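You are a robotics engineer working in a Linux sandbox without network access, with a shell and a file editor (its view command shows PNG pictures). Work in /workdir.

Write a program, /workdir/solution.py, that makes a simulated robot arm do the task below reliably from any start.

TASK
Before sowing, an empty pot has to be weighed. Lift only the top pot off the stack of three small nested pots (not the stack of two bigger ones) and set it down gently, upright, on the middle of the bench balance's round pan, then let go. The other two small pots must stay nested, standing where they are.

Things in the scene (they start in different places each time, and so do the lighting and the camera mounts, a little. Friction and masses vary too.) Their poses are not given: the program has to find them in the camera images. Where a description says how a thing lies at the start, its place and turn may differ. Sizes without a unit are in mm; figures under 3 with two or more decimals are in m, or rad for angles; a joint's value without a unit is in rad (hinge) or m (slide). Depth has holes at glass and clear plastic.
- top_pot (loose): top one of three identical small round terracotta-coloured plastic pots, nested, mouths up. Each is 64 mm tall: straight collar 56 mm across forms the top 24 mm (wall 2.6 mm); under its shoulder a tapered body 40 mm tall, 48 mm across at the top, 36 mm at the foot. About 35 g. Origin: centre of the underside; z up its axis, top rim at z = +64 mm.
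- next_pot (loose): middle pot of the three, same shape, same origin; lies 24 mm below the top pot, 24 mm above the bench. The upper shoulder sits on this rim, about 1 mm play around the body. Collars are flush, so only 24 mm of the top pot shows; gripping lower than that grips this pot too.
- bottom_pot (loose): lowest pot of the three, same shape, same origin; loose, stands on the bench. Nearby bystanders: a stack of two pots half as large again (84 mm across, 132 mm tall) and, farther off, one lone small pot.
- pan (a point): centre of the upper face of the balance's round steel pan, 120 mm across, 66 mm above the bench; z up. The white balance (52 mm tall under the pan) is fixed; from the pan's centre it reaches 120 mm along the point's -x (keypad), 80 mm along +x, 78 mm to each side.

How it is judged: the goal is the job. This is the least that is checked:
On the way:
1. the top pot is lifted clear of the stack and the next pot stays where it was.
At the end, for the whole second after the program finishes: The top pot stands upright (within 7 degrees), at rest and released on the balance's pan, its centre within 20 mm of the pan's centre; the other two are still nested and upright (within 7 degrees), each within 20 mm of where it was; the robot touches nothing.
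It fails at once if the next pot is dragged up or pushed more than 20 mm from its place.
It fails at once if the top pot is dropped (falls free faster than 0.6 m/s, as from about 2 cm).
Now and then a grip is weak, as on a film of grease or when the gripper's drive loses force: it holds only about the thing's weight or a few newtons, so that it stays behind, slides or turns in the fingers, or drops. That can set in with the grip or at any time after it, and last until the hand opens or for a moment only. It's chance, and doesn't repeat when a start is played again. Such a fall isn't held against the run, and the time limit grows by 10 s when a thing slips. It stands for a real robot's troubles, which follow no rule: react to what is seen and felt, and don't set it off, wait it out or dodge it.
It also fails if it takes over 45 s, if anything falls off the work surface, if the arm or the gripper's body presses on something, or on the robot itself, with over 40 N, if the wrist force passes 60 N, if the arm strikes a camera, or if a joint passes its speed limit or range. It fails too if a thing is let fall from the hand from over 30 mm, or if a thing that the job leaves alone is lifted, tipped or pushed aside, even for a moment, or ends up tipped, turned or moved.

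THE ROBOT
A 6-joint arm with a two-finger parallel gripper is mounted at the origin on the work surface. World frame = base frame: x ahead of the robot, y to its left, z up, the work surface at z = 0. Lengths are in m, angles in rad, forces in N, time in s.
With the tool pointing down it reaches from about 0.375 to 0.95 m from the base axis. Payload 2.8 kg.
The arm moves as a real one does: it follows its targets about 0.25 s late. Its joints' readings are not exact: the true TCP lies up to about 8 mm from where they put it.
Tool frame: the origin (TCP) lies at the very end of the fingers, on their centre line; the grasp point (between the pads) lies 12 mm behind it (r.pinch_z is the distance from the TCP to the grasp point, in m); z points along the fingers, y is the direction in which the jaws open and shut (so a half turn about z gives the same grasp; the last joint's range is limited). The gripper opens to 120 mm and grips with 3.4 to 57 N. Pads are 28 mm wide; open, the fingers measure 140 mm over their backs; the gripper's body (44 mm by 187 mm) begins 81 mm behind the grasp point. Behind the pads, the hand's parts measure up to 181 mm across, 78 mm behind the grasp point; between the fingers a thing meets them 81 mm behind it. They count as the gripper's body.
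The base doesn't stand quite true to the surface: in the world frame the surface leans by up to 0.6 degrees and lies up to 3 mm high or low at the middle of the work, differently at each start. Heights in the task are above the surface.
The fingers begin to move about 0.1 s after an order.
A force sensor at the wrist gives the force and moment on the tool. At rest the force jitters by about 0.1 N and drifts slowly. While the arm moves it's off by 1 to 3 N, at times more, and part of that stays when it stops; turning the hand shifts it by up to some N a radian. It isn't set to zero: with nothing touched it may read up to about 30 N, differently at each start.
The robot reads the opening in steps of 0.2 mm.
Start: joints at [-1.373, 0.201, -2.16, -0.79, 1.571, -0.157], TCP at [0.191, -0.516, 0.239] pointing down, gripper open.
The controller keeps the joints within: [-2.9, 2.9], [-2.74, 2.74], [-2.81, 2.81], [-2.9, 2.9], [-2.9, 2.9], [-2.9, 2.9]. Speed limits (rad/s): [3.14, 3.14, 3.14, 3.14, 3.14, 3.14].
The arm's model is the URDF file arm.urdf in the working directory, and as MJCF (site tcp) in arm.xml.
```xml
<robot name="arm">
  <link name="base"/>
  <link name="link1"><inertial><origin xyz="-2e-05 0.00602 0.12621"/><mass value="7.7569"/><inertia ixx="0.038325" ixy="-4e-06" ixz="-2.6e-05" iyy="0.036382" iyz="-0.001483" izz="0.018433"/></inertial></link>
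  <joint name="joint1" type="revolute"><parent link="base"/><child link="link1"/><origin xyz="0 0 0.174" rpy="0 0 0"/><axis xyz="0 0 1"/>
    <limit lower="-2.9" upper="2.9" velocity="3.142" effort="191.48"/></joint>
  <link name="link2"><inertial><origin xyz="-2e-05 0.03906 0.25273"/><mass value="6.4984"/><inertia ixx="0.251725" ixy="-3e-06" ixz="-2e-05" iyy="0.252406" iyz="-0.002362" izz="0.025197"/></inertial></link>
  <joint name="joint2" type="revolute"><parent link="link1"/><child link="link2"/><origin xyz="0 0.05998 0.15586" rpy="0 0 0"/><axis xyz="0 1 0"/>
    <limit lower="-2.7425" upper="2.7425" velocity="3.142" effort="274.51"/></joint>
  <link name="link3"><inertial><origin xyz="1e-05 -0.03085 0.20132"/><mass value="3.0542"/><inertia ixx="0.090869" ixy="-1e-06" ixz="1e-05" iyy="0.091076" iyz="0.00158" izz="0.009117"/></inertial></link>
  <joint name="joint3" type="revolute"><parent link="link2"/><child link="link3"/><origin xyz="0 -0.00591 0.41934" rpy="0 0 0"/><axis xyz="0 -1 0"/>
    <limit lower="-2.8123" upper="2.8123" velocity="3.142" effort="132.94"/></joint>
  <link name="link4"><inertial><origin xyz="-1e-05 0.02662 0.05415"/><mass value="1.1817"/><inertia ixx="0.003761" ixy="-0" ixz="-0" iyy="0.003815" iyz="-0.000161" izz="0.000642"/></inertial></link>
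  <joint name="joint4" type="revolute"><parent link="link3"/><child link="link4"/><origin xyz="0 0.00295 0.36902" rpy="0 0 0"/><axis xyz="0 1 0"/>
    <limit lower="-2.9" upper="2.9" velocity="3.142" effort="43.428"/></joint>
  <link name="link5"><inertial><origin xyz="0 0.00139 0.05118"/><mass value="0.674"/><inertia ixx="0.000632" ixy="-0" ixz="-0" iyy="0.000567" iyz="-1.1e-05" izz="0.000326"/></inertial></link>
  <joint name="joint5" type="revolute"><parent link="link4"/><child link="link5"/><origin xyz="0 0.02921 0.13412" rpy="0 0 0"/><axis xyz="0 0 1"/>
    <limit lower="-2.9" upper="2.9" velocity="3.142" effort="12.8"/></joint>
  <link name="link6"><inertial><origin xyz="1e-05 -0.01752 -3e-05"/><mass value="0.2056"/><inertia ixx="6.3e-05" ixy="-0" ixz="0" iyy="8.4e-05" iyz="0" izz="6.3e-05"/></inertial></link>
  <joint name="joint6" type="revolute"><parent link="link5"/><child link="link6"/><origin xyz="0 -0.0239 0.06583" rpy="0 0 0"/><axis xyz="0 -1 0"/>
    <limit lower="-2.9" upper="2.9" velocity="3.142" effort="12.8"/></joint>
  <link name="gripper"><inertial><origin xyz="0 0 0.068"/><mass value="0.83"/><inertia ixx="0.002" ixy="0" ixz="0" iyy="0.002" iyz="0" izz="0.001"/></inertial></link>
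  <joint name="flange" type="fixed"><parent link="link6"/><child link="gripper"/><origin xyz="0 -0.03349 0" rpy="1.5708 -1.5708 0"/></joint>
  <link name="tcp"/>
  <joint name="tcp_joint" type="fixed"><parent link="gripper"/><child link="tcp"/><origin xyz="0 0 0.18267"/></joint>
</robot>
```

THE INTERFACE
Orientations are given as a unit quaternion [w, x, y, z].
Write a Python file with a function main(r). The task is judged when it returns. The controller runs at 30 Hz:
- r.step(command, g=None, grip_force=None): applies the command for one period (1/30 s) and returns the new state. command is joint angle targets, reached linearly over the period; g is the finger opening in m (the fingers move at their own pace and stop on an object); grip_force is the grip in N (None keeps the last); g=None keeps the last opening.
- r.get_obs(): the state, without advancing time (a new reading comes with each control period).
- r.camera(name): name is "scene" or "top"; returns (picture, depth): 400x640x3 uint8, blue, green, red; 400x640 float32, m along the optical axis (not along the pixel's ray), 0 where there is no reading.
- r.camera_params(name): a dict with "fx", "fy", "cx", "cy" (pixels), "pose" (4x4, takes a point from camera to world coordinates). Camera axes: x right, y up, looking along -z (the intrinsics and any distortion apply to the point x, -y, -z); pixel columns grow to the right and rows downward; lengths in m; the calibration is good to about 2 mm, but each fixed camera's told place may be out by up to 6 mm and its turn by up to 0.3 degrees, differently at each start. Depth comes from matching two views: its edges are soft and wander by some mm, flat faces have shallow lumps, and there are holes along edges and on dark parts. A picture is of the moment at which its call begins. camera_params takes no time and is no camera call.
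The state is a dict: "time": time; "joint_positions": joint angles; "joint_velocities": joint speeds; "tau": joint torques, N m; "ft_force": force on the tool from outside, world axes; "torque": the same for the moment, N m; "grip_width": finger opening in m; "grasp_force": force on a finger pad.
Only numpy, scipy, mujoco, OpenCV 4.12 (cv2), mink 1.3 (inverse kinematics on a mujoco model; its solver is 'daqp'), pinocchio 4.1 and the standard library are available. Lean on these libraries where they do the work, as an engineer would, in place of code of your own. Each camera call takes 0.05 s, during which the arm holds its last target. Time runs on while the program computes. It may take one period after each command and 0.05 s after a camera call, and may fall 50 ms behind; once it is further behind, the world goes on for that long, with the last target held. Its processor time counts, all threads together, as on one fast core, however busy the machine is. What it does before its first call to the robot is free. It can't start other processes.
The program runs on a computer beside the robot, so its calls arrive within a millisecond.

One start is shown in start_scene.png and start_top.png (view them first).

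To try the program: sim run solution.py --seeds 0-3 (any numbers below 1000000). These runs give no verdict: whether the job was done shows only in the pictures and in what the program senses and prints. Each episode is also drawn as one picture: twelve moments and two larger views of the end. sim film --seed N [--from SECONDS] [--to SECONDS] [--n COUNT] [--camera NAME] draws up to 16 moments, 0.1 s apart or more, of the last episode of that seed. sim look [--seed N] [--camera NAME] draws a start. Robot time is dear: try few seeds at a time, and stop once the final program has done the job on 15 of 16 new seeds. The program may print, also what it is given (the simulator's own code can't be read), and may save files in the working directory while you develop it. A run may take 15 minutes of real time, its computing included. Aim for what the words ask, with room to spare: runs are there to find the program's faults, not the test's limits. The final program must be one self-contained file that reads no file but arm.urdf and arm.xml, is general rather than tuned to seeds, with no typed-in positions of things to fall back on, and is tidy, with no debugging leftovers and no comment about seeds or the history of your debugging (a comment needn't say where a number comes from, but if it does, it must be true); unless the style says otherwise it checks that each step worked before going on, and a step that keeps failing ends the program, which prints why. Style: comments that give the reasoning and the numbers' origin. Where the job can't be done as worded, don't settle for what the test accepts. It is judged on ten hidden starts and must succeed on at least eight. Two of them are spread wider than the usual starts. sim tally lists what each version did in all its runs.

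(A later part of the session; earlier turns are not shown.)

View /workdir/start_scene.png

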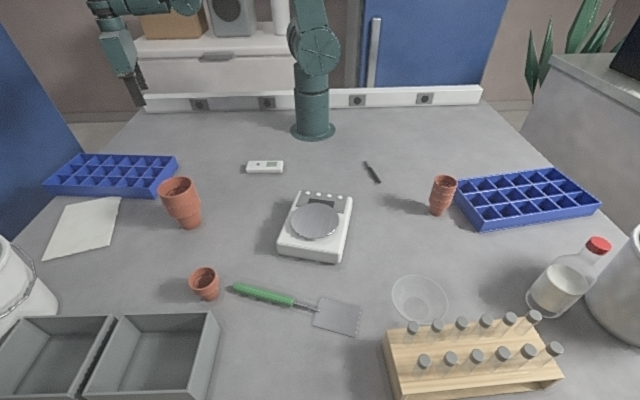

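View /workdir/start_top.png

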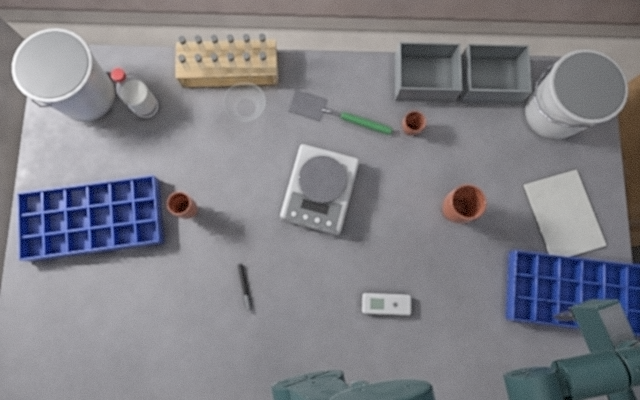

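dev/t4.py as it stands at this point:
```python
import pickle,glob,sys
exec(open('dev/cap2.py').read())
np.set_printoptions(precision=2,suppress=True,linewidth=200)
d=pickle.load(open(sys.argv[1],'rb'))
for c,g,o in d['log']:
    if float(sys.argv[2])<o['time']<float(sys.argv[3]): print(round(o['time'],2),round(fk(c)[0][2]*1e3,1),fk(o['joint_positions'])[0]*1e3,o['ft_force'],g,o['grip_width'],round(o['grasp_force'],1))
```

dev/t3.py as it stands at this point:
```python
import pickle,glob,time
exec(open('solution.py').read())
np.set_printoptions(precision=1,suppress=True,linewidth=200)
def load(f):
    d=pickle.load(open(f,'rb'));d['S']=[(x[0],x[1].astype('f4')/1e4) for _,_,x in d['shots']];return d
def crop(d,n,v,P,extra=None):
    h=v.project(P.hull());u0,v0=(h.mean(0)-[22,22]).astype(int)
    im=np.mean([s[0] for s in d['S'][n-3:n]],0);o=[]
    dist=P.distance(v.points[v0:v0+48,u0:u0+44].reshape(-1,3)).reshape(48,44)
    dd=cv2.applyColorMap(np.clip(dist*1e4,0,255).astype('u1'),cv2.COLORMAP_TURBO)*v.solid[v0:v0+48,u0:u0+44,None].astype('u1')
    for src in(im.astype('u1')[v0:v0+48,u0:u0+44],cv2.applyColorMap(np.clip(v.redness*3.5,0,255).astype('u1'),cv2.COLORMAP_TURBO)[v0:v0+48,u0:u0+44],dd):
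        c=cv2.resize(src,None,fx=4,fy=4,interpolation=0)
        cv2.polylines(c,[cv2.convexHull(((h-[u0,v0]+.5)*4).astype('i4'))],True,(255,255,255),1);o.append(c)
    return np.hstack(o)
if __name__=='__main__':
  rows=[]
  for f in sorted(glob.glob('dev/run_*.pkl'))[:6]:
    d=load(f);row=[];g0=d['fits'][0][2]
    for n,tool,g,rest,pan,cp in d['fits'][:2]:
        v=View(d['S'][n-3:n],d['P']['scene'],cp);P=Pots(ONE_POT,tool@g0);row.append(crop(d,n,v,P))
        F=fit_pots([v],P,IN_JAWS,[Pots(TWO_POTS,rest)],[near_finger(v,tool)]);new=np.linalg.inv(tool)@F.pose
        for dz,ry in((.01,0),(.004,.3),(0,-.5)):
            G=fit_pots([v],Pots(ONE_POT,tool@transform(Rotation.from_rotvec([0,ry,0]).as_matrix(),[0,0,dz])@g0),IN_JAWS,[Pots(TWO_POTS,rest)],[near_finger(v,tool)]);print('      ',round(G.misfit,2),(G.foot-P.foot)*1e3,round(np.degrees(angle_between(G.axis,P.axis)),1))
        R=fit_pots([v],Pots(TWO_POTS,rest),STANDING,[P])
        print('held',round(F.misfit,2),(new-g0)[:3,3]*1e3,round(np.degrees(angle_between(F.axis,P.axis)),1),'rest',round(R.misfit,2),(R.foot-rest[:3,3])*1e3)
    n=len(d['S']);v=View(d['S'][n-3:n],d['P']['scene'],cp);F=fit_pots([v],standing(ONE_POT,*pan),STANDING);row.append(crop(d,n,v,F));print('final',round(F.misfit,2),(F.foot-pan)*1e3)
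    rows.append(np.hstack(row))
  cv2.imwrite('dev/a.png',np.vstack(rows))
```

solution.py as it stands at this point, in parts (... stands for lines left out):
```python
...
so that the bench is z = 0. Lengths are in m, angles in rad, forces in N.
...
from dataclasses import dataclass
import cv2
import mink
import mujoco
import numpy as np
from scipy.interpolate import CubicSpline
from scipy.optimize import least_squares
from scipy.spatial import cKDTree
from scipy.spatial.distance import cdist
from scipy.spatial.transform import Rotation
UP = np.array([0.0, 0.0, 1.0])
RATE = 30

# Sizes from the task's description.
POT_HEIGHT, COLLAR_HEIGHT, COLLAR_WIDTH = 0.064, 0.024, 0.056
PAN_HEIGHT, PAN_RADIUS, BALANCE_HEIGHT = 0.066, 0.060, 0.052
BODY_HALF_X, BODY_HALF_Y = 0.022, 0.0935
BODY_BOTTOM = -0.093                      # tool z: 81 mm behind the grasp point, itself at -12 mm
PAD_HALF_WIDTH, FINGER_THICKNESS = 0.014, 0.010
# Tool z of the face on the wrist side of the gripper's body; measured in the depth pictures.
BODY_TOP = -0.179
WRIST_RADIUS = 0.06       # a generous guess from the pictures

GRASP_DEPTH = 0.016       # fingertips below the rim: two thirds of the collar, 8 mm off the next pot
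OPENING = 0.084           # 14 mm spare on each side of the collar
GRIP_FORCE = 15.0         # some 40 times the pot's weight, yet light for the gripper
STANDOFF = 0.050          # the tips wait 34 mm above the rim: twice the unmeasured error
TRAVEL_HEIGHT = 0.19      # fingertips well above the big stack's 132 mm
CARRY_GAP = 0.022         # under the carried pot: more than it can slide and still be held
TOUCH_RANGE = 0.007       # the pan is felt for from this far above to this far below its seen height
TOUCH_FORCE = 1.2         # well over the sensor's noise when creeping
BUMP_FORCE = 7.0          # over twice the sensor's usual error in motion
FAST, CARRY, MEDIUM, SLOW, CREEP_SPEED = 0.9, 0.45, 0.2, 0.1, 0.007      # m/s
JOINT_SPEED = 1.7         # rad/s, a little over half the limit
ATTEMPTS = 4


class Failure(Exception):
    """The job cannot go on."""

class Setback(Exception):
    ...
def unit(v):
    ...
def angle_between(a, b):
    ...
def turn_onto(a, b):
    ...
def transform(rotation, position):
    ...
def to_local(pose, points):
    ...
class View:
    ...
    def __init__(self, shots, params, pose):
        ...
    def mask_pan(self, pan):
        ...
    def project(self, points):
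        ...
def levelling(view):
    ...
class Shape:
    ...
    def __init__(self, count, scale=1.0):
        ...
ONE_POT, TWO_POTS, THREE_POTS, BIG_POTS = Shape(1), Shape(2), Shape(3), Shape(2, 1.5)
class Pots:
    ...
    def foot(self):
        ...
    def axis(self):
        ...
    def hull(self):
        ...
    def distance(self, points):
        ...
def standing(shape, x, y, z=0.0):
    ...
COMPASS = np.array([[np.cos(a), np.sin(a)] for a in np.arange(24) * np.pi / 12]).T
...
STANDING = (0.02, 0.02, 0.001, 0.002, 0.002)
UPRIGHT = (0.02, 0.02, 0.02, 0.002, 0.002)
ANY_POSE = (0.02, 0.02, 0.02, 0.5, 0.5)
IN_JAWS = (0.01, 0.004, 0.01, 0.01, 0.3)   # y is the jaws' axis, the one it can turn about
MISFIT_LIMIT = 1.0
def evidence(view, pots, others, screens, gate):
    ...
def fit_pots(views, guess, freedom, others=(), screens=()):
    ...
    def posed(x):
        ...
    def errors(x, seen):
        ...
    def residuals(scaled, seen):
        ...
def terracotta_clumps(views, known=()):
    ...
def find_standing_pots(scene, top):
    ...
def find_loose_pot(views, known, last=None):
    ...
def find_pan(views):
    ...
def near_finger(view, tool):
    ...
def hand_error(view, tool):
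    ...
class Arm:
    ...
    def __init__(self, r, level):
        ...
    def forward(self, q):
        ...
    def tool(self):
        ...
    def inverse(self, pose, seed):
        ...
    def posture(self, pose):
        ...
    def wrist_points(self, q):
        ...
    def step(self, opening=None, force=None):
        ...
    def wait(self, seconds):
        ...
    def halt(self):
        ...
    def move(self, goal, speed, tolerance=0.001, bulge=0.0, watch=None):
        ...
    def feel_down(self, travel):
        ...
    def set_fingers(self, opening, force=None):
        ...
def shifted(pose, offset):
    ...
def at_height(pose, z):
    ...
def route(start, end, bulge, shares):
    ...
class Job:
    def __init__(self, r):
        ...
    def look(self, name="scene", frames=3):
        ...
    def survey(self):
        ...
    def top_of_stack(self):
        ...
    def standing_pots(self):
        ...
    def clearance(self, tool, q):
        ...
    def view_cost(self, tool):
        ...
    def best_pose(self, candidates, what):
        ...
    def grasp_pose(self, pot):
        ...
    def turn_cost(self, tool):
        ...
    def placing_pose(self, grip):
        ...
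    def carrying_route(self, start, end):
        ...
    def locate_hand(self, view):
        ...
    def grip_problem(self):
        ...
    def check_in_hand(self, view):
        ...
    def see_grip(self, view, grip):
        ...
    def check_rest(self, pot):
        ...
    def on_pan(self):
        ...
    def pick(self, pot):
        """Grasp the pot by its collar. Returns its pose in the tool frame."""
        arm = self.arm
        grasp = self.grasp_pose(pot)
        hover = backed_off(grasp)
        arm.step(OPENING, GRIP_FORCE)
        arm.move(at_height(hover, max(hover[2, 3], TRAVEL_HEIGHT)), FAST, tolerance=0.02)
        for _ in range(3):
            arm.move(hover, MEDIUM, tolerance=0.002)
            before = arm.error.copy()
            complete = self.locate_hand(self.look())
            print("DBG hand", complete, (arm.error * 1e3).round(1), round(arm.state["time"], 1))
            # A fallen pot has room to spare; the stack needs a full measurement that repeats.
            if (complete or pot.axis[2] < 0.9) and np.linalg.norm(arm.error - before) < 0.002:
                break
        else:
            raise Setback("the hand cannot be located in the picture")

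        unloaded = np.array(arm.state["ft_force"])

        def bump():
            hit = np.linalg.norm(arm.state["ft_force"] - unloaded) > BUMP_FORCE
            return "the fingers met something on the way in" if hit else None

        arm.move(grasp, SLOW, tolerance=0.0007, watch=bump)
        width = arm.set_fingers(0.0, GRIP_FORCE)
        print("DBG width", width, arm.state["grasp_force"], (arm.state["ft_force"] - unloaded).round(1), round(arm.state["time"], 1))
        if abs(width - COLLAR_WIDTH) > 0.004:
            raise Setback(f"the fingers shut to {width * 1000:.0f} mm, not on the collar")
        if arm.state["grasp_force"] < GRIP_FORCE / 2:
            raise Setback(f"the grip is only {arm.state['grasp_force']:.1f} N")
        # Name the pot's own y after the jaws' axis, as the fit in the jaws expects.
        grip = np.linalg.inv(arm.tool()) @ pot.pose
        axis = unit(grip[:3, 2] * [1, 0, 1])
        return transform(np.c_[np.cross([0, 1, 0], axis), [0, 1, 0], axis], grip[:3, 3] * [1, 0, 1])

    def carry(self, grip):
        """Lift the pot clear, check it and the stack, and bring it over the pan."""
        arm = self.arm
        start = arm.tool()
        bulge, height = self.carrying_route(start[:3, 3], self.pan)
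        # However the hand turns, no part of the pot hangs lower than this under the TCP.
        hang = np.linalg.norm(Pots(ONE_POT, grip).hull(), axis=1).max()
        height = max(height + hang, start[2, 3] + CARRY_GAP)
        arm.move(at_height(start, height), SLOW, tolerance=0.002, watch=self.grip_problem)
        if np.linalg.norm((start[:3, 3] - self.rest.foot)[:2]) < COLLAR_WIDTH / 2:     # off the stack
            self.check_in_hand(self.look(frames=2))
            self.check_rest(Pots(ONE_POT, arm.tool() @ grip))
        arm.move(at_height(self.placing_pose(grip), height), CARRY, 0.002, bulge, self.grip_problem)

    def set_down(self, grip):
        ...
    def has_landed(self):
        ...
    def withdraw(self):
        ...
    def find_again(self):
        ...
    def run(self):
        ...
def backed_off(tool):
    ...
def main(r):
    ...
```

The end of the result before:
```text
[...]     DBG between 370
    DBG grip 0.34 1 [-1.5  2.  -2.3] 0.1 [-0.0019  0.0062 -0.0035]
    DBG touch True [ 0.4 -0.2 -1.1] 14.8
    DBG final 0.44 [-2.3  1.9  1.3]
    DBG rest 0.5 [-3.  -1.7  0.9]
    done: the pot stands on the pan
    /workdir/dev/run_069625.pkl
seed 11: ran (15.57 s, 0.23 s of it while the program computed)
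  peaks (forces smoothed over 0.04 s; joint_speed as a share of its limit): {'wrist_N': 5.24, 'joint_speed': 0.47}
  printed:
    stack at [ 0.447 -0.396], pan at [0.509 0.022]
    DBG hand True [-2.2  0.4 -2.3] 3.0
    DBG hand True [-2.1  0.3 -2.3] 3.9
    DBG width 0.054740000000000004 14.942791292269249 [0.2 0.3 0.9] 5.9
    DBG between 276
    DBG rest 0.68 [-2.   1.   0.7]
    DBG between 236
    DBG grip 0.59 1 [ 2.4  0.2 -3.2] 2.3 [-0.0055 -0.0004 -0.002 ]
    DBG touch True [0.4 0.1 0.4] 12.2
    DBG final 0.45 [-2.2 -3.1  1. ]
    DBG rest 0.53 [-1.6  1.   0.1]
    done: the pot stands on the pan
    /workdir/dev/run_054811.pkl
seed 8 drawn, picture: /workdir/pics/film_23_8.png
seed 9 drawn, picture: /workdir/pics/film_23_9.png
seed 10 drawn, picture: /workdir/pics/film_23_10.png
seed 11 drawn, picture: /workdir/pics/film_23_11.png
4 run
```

```bash
cd /workdir; cat > dev/touch.py <<'E'

def main(r):
    j=Job(r);a=j.arm
    for sg in (1,-1):
        s=unit((j.poses['scene'][:3,3]-j.pan)*[1,1,0]);x=Rotation.from_euler('z',sg*.78).apply(s)
        T=transform(np.c_[x,np.cross(-UP,x),-UP],j.pan);a.step(.03)
        if sg>0:a.move(at_height(T,.2),FAST,.02)
        a.move(at_height(T,.146),MEDIUM);j.locate_hand(j.look());j.locate_hand(j.look());e=a.error.copy()
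        a.move(at_height(T,.076),MEDIUM);f=a.feel_down(.02);z=a.tool()[2,3];a.wait(.3);j.locate_hand(j.look())
        print(f,'tip above pan',(z-.066)*1e3,(a.tool()[2,3]-.066)*1e3,e*1e3,a.error*1e3);a.move(at_height(T,.12),MEDIUM,.01)
E
cat solution.py dev/touch.py > dev/s2.py; sim run dev/s2.py --seeds 9-11 | grep -v drawn
cat > dev/t8.py <<'E'
__name__='x'
exec(open('dev/t3.py').read())
T=[]
for f in sorted(glob.glob('dev/run_*.pkl'))[:4]:
    d=load(f);n,tool,g,rest,pan,cp=d['fits'][0];v=View(d['S'][-3:],d['P']['scene'],cp)
    P=Pots(TWO_POTS,rest);u0,v0=(v.project(P.hull()).mean(0)-[22,30]).astype(int)
    ims=[np.mean([s[0] for s in S],0)[v0:v0+56,u0:u0+44] for S in(d['S'][2:5],d['S'][-3:])]
    T.append(np.vstack([cv2.resize(np.clip(i,0,255).astype('u1'),None,fx=6,fy=6,interpolation=0) for i in ims+[128+2*(ims[1]-ims[0])]]))
    print(rest[:3,3]*1e3)
cv2.imwrite('dev/a.png',np.hstack(T))
E
python3 dev/t8.py; python3 dev/t4.py dev/run_069625.pkl 5.6 8.3
```

View /workdir/dev/a.png

```text
seed 9: ran (15.01 s, 0.26 s of it while the program computed)
  peaks (forces smoothed over 0.04 s; joint_speed as a share of its limit): {'wrist_N': 8.17, 'joint_speed': 0.51}
  printed:
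    stack at [0.402 0.362], pan at [ 0.562 -0.306]
    True tip above pan 2.8314853595485108 3.4140863548585005 [-5.36786234  5.58826814 -4.35550288] [-5.54512788  6.19598981 -3.74107087]
    True tip above pan 4.03905050053624 4.0167045350544965 [-5.08282799  5.03035158 -3.10465033] [-5.27488676  5.53988285 -3.09041283]
seed 10: ran (14.42 s, 0.33 s of it while the program computed)
  peaks (forces smoothed over 0.04 s; joint_speed as a share of its limit): {'wrist_N': 8.77, 'joint_speed': 0.51}
  printed:
    stack at [0.512 0.391], pan at [ 0.573 -0.31 ]
    True tip above pan 3.6239465063926115 4.4024075648309156 [-1.88909427  6.70841803 -4.19330388] [-1.58149583  6.96765485 -3.37015896]
    True tip above pan 5.53322361149837 4.411936556949311 [-1.77239786  6.64652772 -2.24126513] [-2.31961369  6.96891876 -3.33021505]
seed 11: ran (14.09 s, 0.17 s of it while the program computed)
  peaks (forces smoothed over 0.04 s; joint_speed as a share of its limit): {'wrist_N': 13.67, 'joint_speed': 0.51}
  printed:
    stack at [ 0.446 -0.396], pan at [0.509 0.023]
    True tip above pan 2.902123544756774 3.9378396931243342 [-5.94895767 -0.74846207 -2.46609791] [-5.94937142 -0.58945341 -1.40678268]
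    True tip above pan 3.940400898262392 3.973060275423046 [-5.92862478 -1.0717211  -1.51982372] [-6.47737899 -0.41187643 -1.43607725]
3 run
[ 446.5 -396.4    0. ]
[512.5 390.8   0. ]
[402.1 361.6   0. ]
[ 415.2 -234.8    0. ]
5.62 116.0 [516.27 383.57 137.7 ] [ 3.6  21.08 11.96] None 0.08395 0.0
5.66 113.0 [516.17 383.47 134.55] [ 4.   21.04 12.28] None 0.08395 0.0
5.69 110.2 [516.15 383.37 131.41] [ 3.74 20.81 12.26] None 0.08395 0.0
5.72 107.6 [516.1  383.39 128.28] [ 4.38 20.54 12.02] None 0.08395 0.0
5.76 105.4 [516.06 383.42 125.15] [ 3.56 20.78 11.64] None 0.08395 0.0
5.79 103.4 [516.05 383.39 122.07] [ 3.66 20.4  11.72] None 0.08395 0.0
5.83 101.8 [516.03 383.36 119.09] [ 3.88 19.98 11.75] None 0.08395 0.0
5.86 100.6 [516.01 383.33 116.23] [ 4.64 20.68 11.95] None 0.08395 0.0
5.89 99.7 [515.95 383.35 113.57] [ 4.23 21.03 11.74] None 0.08395 0.0
5.92 99.1 [515.94 383.33 111.11] [ 4.07 20.94 12.26] None 0.08395 0.0
5.96 98.8 [515.94 383.3  108.91] [ 4.26 20.94 11.65] None 0.08395 0.0
5.99 98.7 [515.93 383.29 106.96] [ 3.63 21.11 12.28] None 0.08395 0.0
6.03 98.6 [515.93 383.32 105.33] [ 4.1  21.1  11.76] None 0.08395 0.0
6.06 98.6 [515.95 383.34 103.97] [ 3.67 20.84 12.26] None 0.08395 0.0
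6.09 98.6 [515.99 383.32 102.87] [ 4.07 20.73 11.89] None 0.08395 0.0
6.12 98.6 [516.03 383.34 101.99] [ 3.72 20.61 11.86] None 0.08395 0.0
6.16 98.6 [516.08 383.42 101.36] [ 3.73 20.38 11.81] None 0.08395 0.0
6.19 98.6 [516.14 383.45 100.86] [ 3.79 20.15 11.89] None 0.08395 0.0
6.22 98.6 [516.21 383.46 100.47] [ 3.58 20.64 12.01] None 0.08395 0.0
6.26 98.6 [516.26 383.5  100.21] [ 3.88 20.68 11.96] None 0.08395 0.0
6.29 98.6 [516.26 383.51  99.91] [ 3.79 20.44 11.97] None 0.08395 0.0
6.33 98.6 [516.29 383.5   99.71] [ 4.08 20.58 12.16] None 0.08395 0.0
6.36 98.6 [516.26 383.51  99.53] [ 3.89 20.92 11.97] None 0.08395 0.0
6.39 98.6 [516.29 383.5   99.43] [ 3.92 20.87 12.16] None 0.08395 0.0
6.42 98.6 [516.26 383.48  99.27] [ 3.63 20.51 12.07] None 0.08395 0.0
6.46 98.6 [516.27 383.51  99.2 ] [ 3.77 20.74 12.5 ] None 0.08395 0.0
6.49 98.6 [516.23 383.51  99.11] [ 3.84 20.78 12.12] None 0.08395 0.0
6.53 98.6 [516.24 383.49  99.04] [ 4.  20.8 12.4] None 0.08395 0.0
6.56 98.6 [516.23 383.49  98.98] [ 3.82 20.78 12.44] None 0.08395 0.0
6.59 98.6 [516.21 383.47  98.9 ] [ 3.85 20.88 12.28] None 0.08395 0.0
6.62 98.6 [516.22 383.48  98.88] [ 4.   21.03 12.32] 0.0 0.08395 0.0
6.66 98.6 [516.2  383.5   98.86] [ 3.85 20.73 12.06] 0.0 0.08395 0.0
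6.69 98.6 [516.18 383.45  98.78] [ 3.92 20.73 12.23] 0.0 0.08395 0.0
6.72 98.6 [516.17 383.46  98.77] [ 4.02 20.85 12.16] 0.0 0.08073 0.0
6.76 98.6 [516.18 383.46  98.75] [ 3.97 20.65 12.52] 0.0 0.07429000000000001 0.0
6.79 98.6 [516.16 383.46  98.73] [ 3.99 20.74 12.16] 0.0 0.06624000000000001 0.0
6.83 98.6 [516.27 383.43  98.79] [ 4.07 20.66 12.8 ] 0.0 0.0575 0.1
6.86 98.6 [516.29 383.5   98.85] [ 3.99 20.88 12.54] 0.0 0.056350000000000004 15.0
6.89 98.6 [516.21 383.5   98.78] [ 3.8  20.84 12.9 ] 0.0 0.056350000000000004 15.0
6.92 98.6 [516.23 383.51  98.81] [ 4.1  20.95 12.81] 0.0 0.056350000000000004 15.0
6.96 98.6 [516.27 383.49  98.83] [ 4.26 20.7  12.33] 0.0 0.056350000000000004 15.0
6.99 98.6 [516.23 383.48  98.78] [ 3.77 20.68 12.87] 0.0 0.056350000000000004 15.0
7.03 98.6 [516.25 383.47  98.82] [ 3.74 20.95 12.42] None 0.056350000000000004 15.0
7.06 98.7 [516.2  383.53  98.77] [ 4.2  20.67 11.99] None 0.05451 15.0
7.09 98.9 [516.19 383.47  98.75] [ 3.82 20.53 12.63] None 0.05451 15.0
7.12 99.3 [516.2  383.56  98.81] [ 4.01 20.74 12.12] None 0.05451 15.0
7.16 99.9 [516.2  383.52  98.78] [ 3.81 20.61 12.53] None 0.05451 15.0
7.19 100.8 [516.22 383.53  98.79] [ 3.91 20.77 12.06] None 0.05451 15.0
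7.22 101.9 [516.18 383.54  98.78] [ 3.95 20.46 12.54] None 0.05451 15.0
7.26 103.3 [516.17 383.54  98.77] [ 3.88 20.68 12.11] None 0.05451 15.0
7.29 105.0 [516.19 383.52  98.77] [ 3.74 20.51 12.5 ] None 0.05451 15.0
7.33 106.9 [516.21 383.53  98.8 ] [ 4.18 20.73 12.33] None 0.05451 15.0
7.36 109.1 [516.19 383.52  98.78] [ 3.84 20.73 12.35] None 0.05451 15.0
7.39 111.5 [516.14 383.51  98.81] [ 4.04 20.99 11.65] None 0.05451 15.0
7.42 114.2 [515.73 383.18  99.01] [ 3.9  20.68 11.09] None 0.05451 15.0
7.46 117.1 [515.32 382.88  99.84] [ 3.93 20.82 10.79] None 0.05451 15.0
7.49 120.1 [515.2  382.91 101.49] [ 3.88 20.83 11.53] None 0.05451 15.0
7.53 123.2 [515.27 382.97 103.67] [ 3.57 20.67 11.97] None 0.05451 15.0
7.56 126.5 [515.31 382.96 106.11] [ 3.68 20.36 11.67] None 0.05451 15.0
7.59 129.8 [515.23 382.9  108.58] [ 3.89 21.15 11.75] None 0.05451 15.0
7.62 133.1 [515.04 382.84 111.14] [ 4.   20.66 11.8 ] None 0.05451 15.0
7.66 136.4 [514.85 382.74 113.82] [ 4.19 20.21 11.31] None 0.05451 15.0
7.69 139.6 [514.67 382.64 116.6 ] [ 4.49 20.09 11.65] None 0.05451 15.0
7.72 142.8 [514.44 382.48 119.44] [ 3.87 20.11 11.81] None 0.05451 15.0
7.76 145.8 [514.12 382.33 122.26] [ 3.83 20.43 11.95] None 0.05451 15.0
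7.79 148.7 [513.78 382.17 125.1 ] [ 3.8  20.74 11.55] None 0.05451 15.0
7.83 151.3 [513.51 382.03 127.93] [ 3.42 20.57 11.74] None 0.05451 15.0
7.86 153.8 [513.68 382.13 131.1 ] [ 3.73 20.38 11.72] None 0.05451 15.0
7.89 156.0 [514.16 382.33 134.56] [ 3.51 20.54 10.98] None 0.05451 15.0
7.92 157.9 [514.74 382.64 138.1 ] [ 4.11 19.52 11.93] None 0.05451 15.0
7.96 159.6 [515.16 382.95 141.4 ] [ 3.75 20.13 12.07] None 0.05451 15.0
7.99 160.9 [515.47 383.12 144.44] [ 4.25 19.83 12.08] None 0.05451 15.0
8.03 162.1 [515.64 383.18 147.15] [ 4.15 20.08 11.38] None 0.05451 15.0
8.06 162.9 [515.75 383.2  149.58] [ 3.56 20.44 11.65] None 0.05451 15.0
8.09 163.5 [515.79 383.28 151.84] [ 3.93 21.22 11.96] None 0.05451 15.0
8.12 163.9 [515.85 383.31 153.87] [ 3.8  21.56 12.15] None 0.05451 15.0
8.16 164.1 [515.95 383.32 155.68] [ 3.69 21.42 11.91] None 0.05451 15.0
8.19 164.2 [516.01 383.36 157.27] [ 3.41 21.09 11.86] None 0.05451 15.0
8.22 164.2 [516.02 383.37 158.6 ] [ 3.4  20.87 11.74] None 0.05451 15.0
8.26 164.2 [516.03 383.39 159.68] [ 3.75 20.87 12.16] None 0.05451 15.0
8.29 164.2 [516.02 383.39 160.56] [ 3.78 20.84 11.99] None 0.05451 15.0
```

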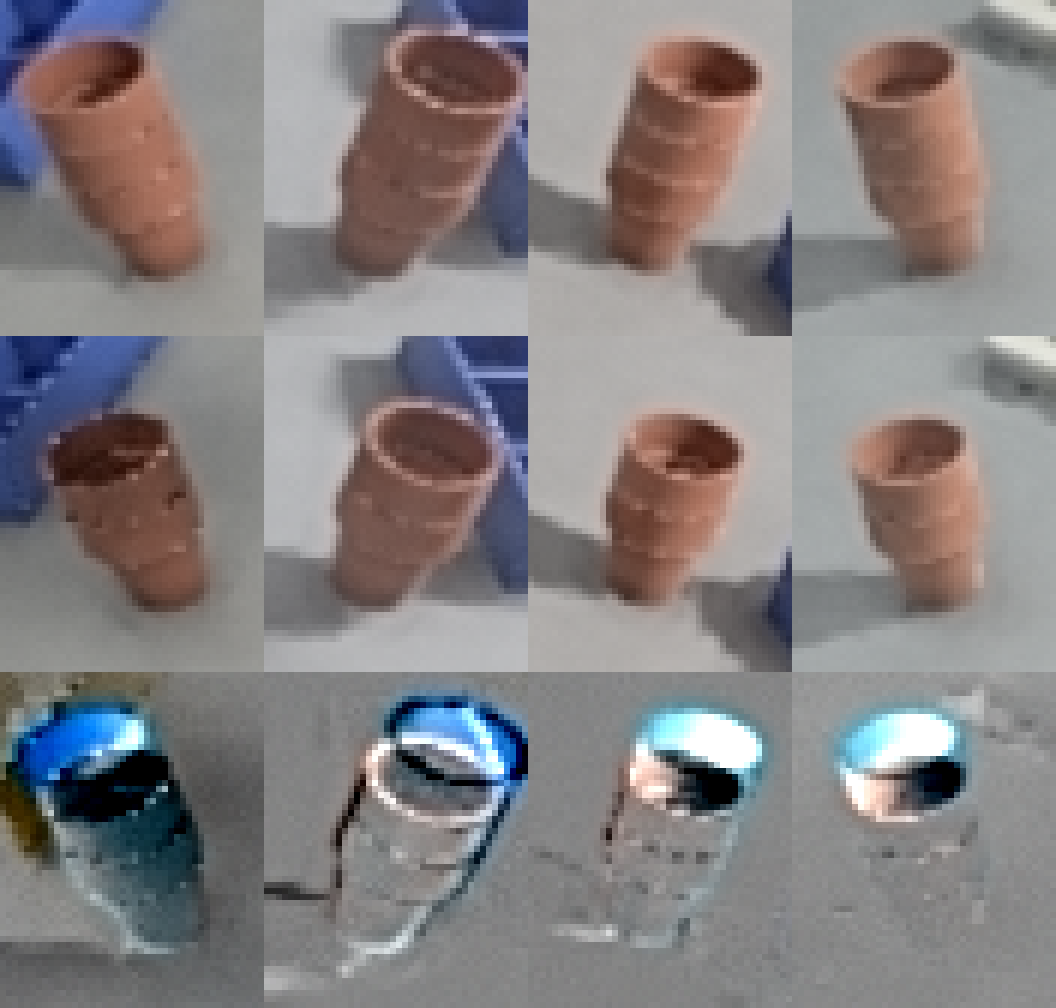

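```bash
cd /workdir; python3 - <<'E'
s=open('solution.py').read()
def rep(a,b):
    global s
    assert s.count(a)==1,(a,s.count(a)); s=s.replace(a,b)
rep('''# Tool z of the face on the wrist side of the gripper's body; measured in the depth pictures.
BODY_TOP = -0.179''','''# The body's wrist-side face is at the flange: the URDF's figure, which touching the pan confirms.
BODY_TOP = -0.1827''')
rep('''        width = arm.set_fingers(0.0, GRIP_FORCE)
''','''        # Close slowly, so that the finger that touches first does not kick the stack.
        for opening in np.arange(COLLAR_WIDTH + 0.012, COLLAR_WIDTH - 0.002, -CLOSING_SPEED / RATE):
            arm.step(opening)
        width = arm.set_fingers(0.0, GRIP_FORCE)
''')
rep("JOINT_SPEED = 1.7 ","LIFT = 0.055              # m/s; faster, the joints' unequal lag pulls the pot sideways in the stack\nCLOSING_SPEED = 0.025     # m/s\nJOINT_SPEED = 1.7 ")
rep("arm.move(at_height(start, height), SLOW, tolerance=0.002, watch=self.grip_problem)\n        if np.linalg.norm((start[:3, 3] - self.rest.foot)[:2]) < COLLAR_WIDTH / 2:     # off the stack",
"from_stack = np.linalg.norm((start[:3, 3] - self.rest.foot)[:2]) < COLLAR_WIDTH / 2\n        arm.move(at_height(start, height), LIFT if from_stack else MEDIUM, 0.003, watch=self.grip_problem)\n        if from_stack:")
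open('solution.py','w').write(s)
E
rm dev/run_*; cat solution.py dev/wrap.py dev/tip.py > dev/s2.py; sim run dev/s2.py --seeds 9-12
```

```text
seed 9: ran (37.89 s, 0.71 s of it while the program computed)
  peaks (forces smoothed over 0.04 s; joint_speed as a share of its limit): {'wrist_N': 2.43, 'joint_speed': 0.52}
  printed:
    stack at [0.402 0.362], pan at [ 0.561 -0.306]
    DBG hand True [-7.6  2.  -5. ] 4.0
    DBG hand True [-7.4  1.9 -4.5] 5.0
    DBG width 0.05612 14.999083880711623 [ 0.5 -0.1  0.3] 7.4
    15.8 s: TEST tipped
    DBG again 2.510187970948624 0.4584848604453615
    DBG loose [0.4309 0.0618 0.0137] [-0.14 -0.94  0.3 ] 0.7283956970029429 20.075
    DBG final inf [0. 0. 0.]
    DBG hand True [-6.7  5.6 -4.5] 23.6
    DBG hand True [-6.6  5.  -3.7] 24.8
    DBG width 0.05681 14.996875357464887 [-0.1 -0.5  0.3] 27.4
    DBG between 423
    DBG grip 0.46 1 [-3.7 -2.7 -3.5] 9.6 [-0.0066  0.0043 -0.0036]
    31.4 s: the pot has shifted in the fingers; adjusting
    DBG between 393
    DBG grip 0.44 1 [2.8 0.4 0.8] 1.2 [-0.0087  0.0051 -0.0055]
    DBG touch True [0.4 0.1 0.4] 34.6
    DBG final 0.53 [5.5 1.7 0.7]
    DBG rest 0.44 [-1.8 -1.1  0.5]
    done: the pot stands on the pan
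    /workdir/dev/run_073878.pkl
seed 10: ran (36.58 s, 1.07 s of it while the program computed)
  peaks (forces smoothed over 0.04 s; joint_speed as a share of its limit): {'wrist_N': 3.19, 'joint_speed': 0.53}
  printed:
    stack at [0.512 0.391], pan at [ 0.573 -0.31 ]
    DBG hand True [-3.4  6.5 -6.2] 4.1
    DBG hand True [-3.   6.2 -5.6] 4.9
    DBG width 0.05612 14.99287732501216 [ 0.1 -0.3  0.6] 7.7
    14.3 s: TEST tipped
    DBG again 2.376675847450141 0.5800317516838085
    DBG loose [0.637  0.2709 0.0174] [-0.72 -0.64  0.26] 0.5306596629158804 18.9333
    DBG final inf [0. 0. 0.]
    DBG hand False [-3.1  7.2 -5. ] 23.9
    DBG width 0.05658 14.979962233737751 [-0.3  0.1  0.1] 26.3
    DBG between 364
    DBG grip 0.42 1 [-3.7 -0.7  0.1] 5.4 [-0.0027  0.0069 -0.0047]
    DBG touch True [ 0.2 -0.4  5.3] 33.2
    DBG final 0.41 [-2.7  2.4  1.2]
    DBG rest 0.54 [-3.  -1.   0.8]
    done: the pot stands on the pan
    /workdir/dev/run_069625.pkl
seed 11: ran (42.13 s, 1.46 s of it while the program computed)
  peaks (forces smoothed over 0.04 s; joint_speed as a share of its limit): {'wrist_N': 3.46, 'joint_speed': 0.51}
  printed:
    stack at [ 0.447 -0.396], pan at [0.509 0.022]
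    DBG hand True [-2.1  0.4 -5.9] 3.1
    DBG hand True [-2.   0.2 -5.8] 4.0
    DBG width 0.05451 4.428183335367066 [-0.3 -0.2  0.1] 6.5
    6.5 s: the grip is only 4.4 N
    DBG again 0.7221577631069795 2.1806477801025332
    DBG loose [ 0.4445 -0.3942  0.0487] [-0. -0.  1.] 0.5697518619701137 10.6
    DBG final inf [0. 0. 0.]
    DBG hand True [-2.   0.4 -6.4] 13.3
    DBG width 0.05451 14.974420007492881 [0.2 0.  0.3] 15.7
    21.7 s: TEST tipped
    DBG again 2.9107219006915566 0.7218677585216053
    DBG loose [ 0.5332 -0.2375  0.017 ] [-0.89  0.4   0.23] 0.635912799263866 26.15
    DBG final inf [0. 0. 0.]
    DBG hand False [-2.1 -0.5 -6.3] 30.0
    DBG width 0.05658 14.996051816740419 [ 0.   0.  -0.4] 32.4
    DBG between 262
    DBG grip 0.39 1 [ 1.8  0.2 -0.1] 0.2 [-0.0044  0.0016 -0.0061]
    DBG touch True [0.2 0.1 4.2] 38.7
    DBG final 0.54 [-2.9 -1.7  1. ]
    DBG rest 0.59 [-5.   2.1  0.2]
    done: the pot stands on the pan
    /workdir/dev/run_054811.pkl
seed 12: ran (38.18 s, 1.01 s of it while the program computed)
  peaks (forces smoothed over 0.04 s; joint_speed as a share of its limit): {'wrist_N': 4.17, 'joint_speed': 0.53}
  printed:
    stack at [0.615 0.351], pan at [ 0.502 -0.262]
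    DBG hand True [ -4.1   4.2 -13. ] 4.0
    DBG hand True [ -3.9   4.1 -12.2] 5.0
    DBG width 0.05612 14.997788155601484 [ 0.7 -0.5  0.6] 7.5
    15.1 s: TEST tipped
    DBG again 2.3309857614560467 0.41163057514920254
    DBG loose [ 0.4889 -0.0851  0.0188] [-0.78 -0.6   0.21] 0.5269389975524796 19.425
    DBG final inf [0. 0. 0.]
    DBG hand False [ -2.4   5.3 -10.9] 23.4
    DBG hand False [ -2.5   5.1 -11.1] 24.2
    DBG width 0.05658 14.935323380381647 [ 0.  -0.3  0.7] 26.6
    DBG between 281
    DBG grip 0.37 1 [ 3.6 -0.1  2.7] 2.8 [-0.0032  0.0053 -0.0112]
    DBG touch True [ 0.3 -0.   2.4] 34.8
    DBG final 0.45 [-0.3  2.7  1.3]
    DBG rest 0.38 [-2.4 -0.9  0.8]
    done: the pot stands on the pan
    /workdir/dev/run_064881.pkl
seed 9 drawn, picture: /workdir/pics/film_30_9.png
seed 10 drawn, picture: /workdir/pics/film_30_10.png
seed 11 drawn, picture: /workdir/pics/film_30_11.png
seed 12 drawn, picture: /workdir/pics/film_30_12.png
4 run
```

View /workdir/pics/film_30_12.png

```bash
cd /workdir; cat > dev/t9.py <<'E'
__name__='x'
exec(open('dev/t3.py').read())
m=mujoco.MjModel.from_xml_path('arm.xml'); cfg=mink.Configuration(m)
for f in sorted(glob.glob('dev/run_*.pkl')):
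    d=load(f);n,tool,g,rest,pan,cp=d['fits'][0];p=d['P']['scene']
    v0=View(d['S'][2:5],p,cp);v=View(d['S'][11:14],p,cp)
    P=standing(THREE_POTS,*rest[:2,3]);a=fit_pots([v0],P,STANDING)
    pts,e=evidence(v0,P,[],[],.01)
    x=least_squares(lambda x:standing(THREE_POTS,*x).distance(pts)*1e3,rest[:2,3],loss='soft_l1',x_scale=.001).x
    print(f,a.foot*1e3,'depth only',(x-a.foot[:2])*1e3)
    w=[o for c,gg,o in d['log'] if o['grasp_force']>1][0];cfg.update(w['joint_positions']);T=cfg.get_transform_frame_to_world('tcp','site').as_matrix();print('   jaw',T[:2,1].round(2).tolist())
    print('   ',[(round(o['grip_width']*1e3,1),round(o['grasp_force'],1)) for c,gg,o in d['log'] if w['time']-.4<o['time']<w['time']+.7])
E
python3 dev/t9.py
```

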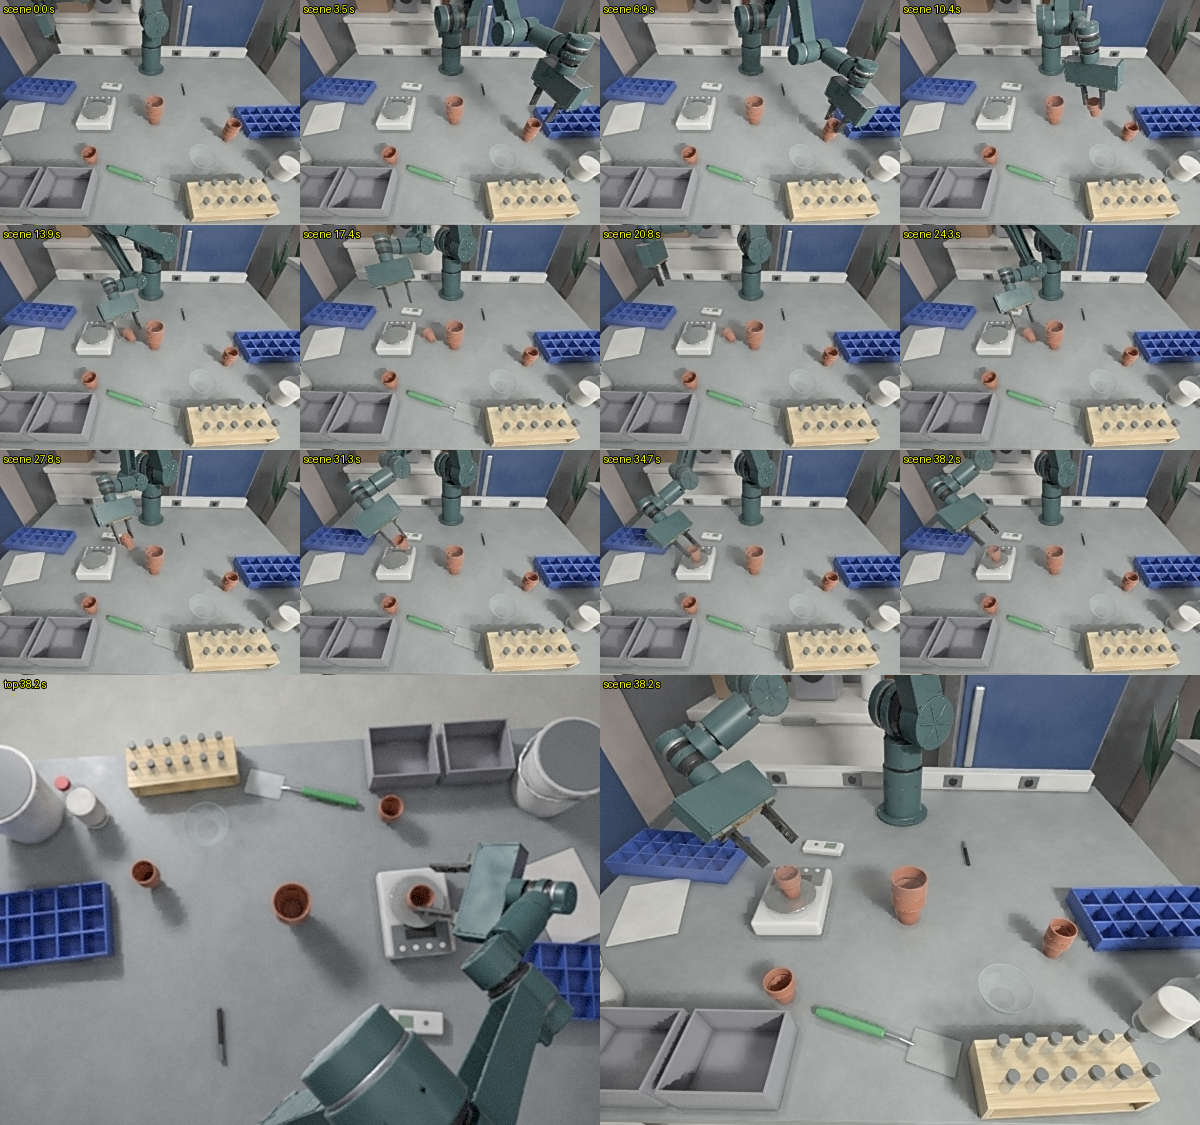

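```text
dev/run_054811.pkl [ 446.5 -396.4    0. ] depth only [-0.   0.4]
   jaw [-0.97, 0.26]
    [(65.1, 0.0), (63.9, 0.0), (63.0, 0.0), (62.1, 0.0), (61.4, 0.0), (60.5, 0.0), (59.6, 0.1), (58.9, 0.1), (58.0, 0.1), (57.3, 0.1), (56.4, 0.1), (55.4, 0.1), (54.7, 15.0), (54.7, 15.0), (54.7, 15.0), (54.7, 15.0), (54.7, 15.0), (54.5, 11.4), (54.5, 4.4), (54.5, 3.4), (54.5, 3.2), (54.5, 3.2), (54.5, 3.2), (54.5, 3.1), (54.5, 3.1), (54.5, 3.1), (54.5, 3.1), (54.5, 3.1), (54.5, 3.1), (54.5, 3.1), (54.5, 3.1), (54.5, 3.1), (57.7, 0.0)]
dev/run_064881.pkl [614.6 350.6   0.6] depth only [ 0.3 -0.3]
   jaw [-0.97, -0.26]
    [(66.2, 0.0), (65.1, 0.0), (63.9, 0.0), (63.0, 0.0), (62.1, 0.0), (61.4, 0.0), (60.5, 0.0), (59.6, 0.1), (58.9, 0.1), (58.0, 0.2), (57.3, 0.2), (56.4, 9.1), (56.1, 15.0), (56.1, 15.0), (56.1, 15.0), (56.1, 15.0), (56.1, 15.0), (56.1, 15.0), (56.1, 15.0), (56.1, 15.0), (56.1, 15.0), (56.1, 15.0), (56.1, 15.0), (56.1, 15.0), (56.1, 15.0), (56.1, 15.0), (56.1, 15.0), (56.1, 15.0), (56.1, 15.0), (56.1, 15.0), (56.1, 15.0), (56.1, 15.0)]
dev/run_069625.pkl [512.5 390.8   0.8] depth only [0.5 0.4]
   jaw [-0.97, -0.26]
    [(66.2, 0.0), (65.1, 0.0), (63.9, 0.0), (63.0, 0.0), (62.1, 0.0), (61.4, 0.0), (60.5, 0.1), (59.6, 0.1), (58.9, 0.1), (58.0, 0.1), (57.3, 0.1), (56.4, 10.1), (56.1, 15.0), (56.1, 15.0), (56.1, 15.0), (56.1, 15.0), (56.1, 15.0), (56.1, 15.0), (56.1, 15.0), (56.1, 15.0), (56.1, 15.0), (56.1, 15.0), (56.1, 15.0), (56.1, 15.0), (56.1, 15.0), (56.1, 15.0), (56.1, 15.0), (56.1, 15.0), (56.1, 15.0), (56.1, 15.0), (56.1, 15.0), (56.1, 15.0)]
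dev/run_073878.pkl [402.1 361.6   0.4] depth only [ 0.1 -0.1]
   jaw [-0.97, -0.26]
    [(67.9, 0.0), (66.2, 0.0), (65.1, 0.0), (63.9, 0.0), (63.0, 0.0), (62.1, 0.0), (61.4, 0.0), (60.5, 0.0), (59.6, 0.0), (58.9, 0.1), (58.0, 0.1), (57.3, 0.1), (56.4, 7.5), (56.1, 15.0), (56.1, 15.0), (56.1, 15.0), (56.1, 15.0), (56.1, 15.0), (56.1, 15.0), (56.1, 15.0), (56.1, 15.0), (56.1, 15.0), (56.1, 15.0), (56.1, 15.0), (56.1, 15.0), (56.1, 15.0), (56.1, 15.0), (56.1, 15.0), (56.1, 15.0), (56.1, 15.0), (56.1, 15.0), (56.1, 15.0), (56.1, 15.0)]
```

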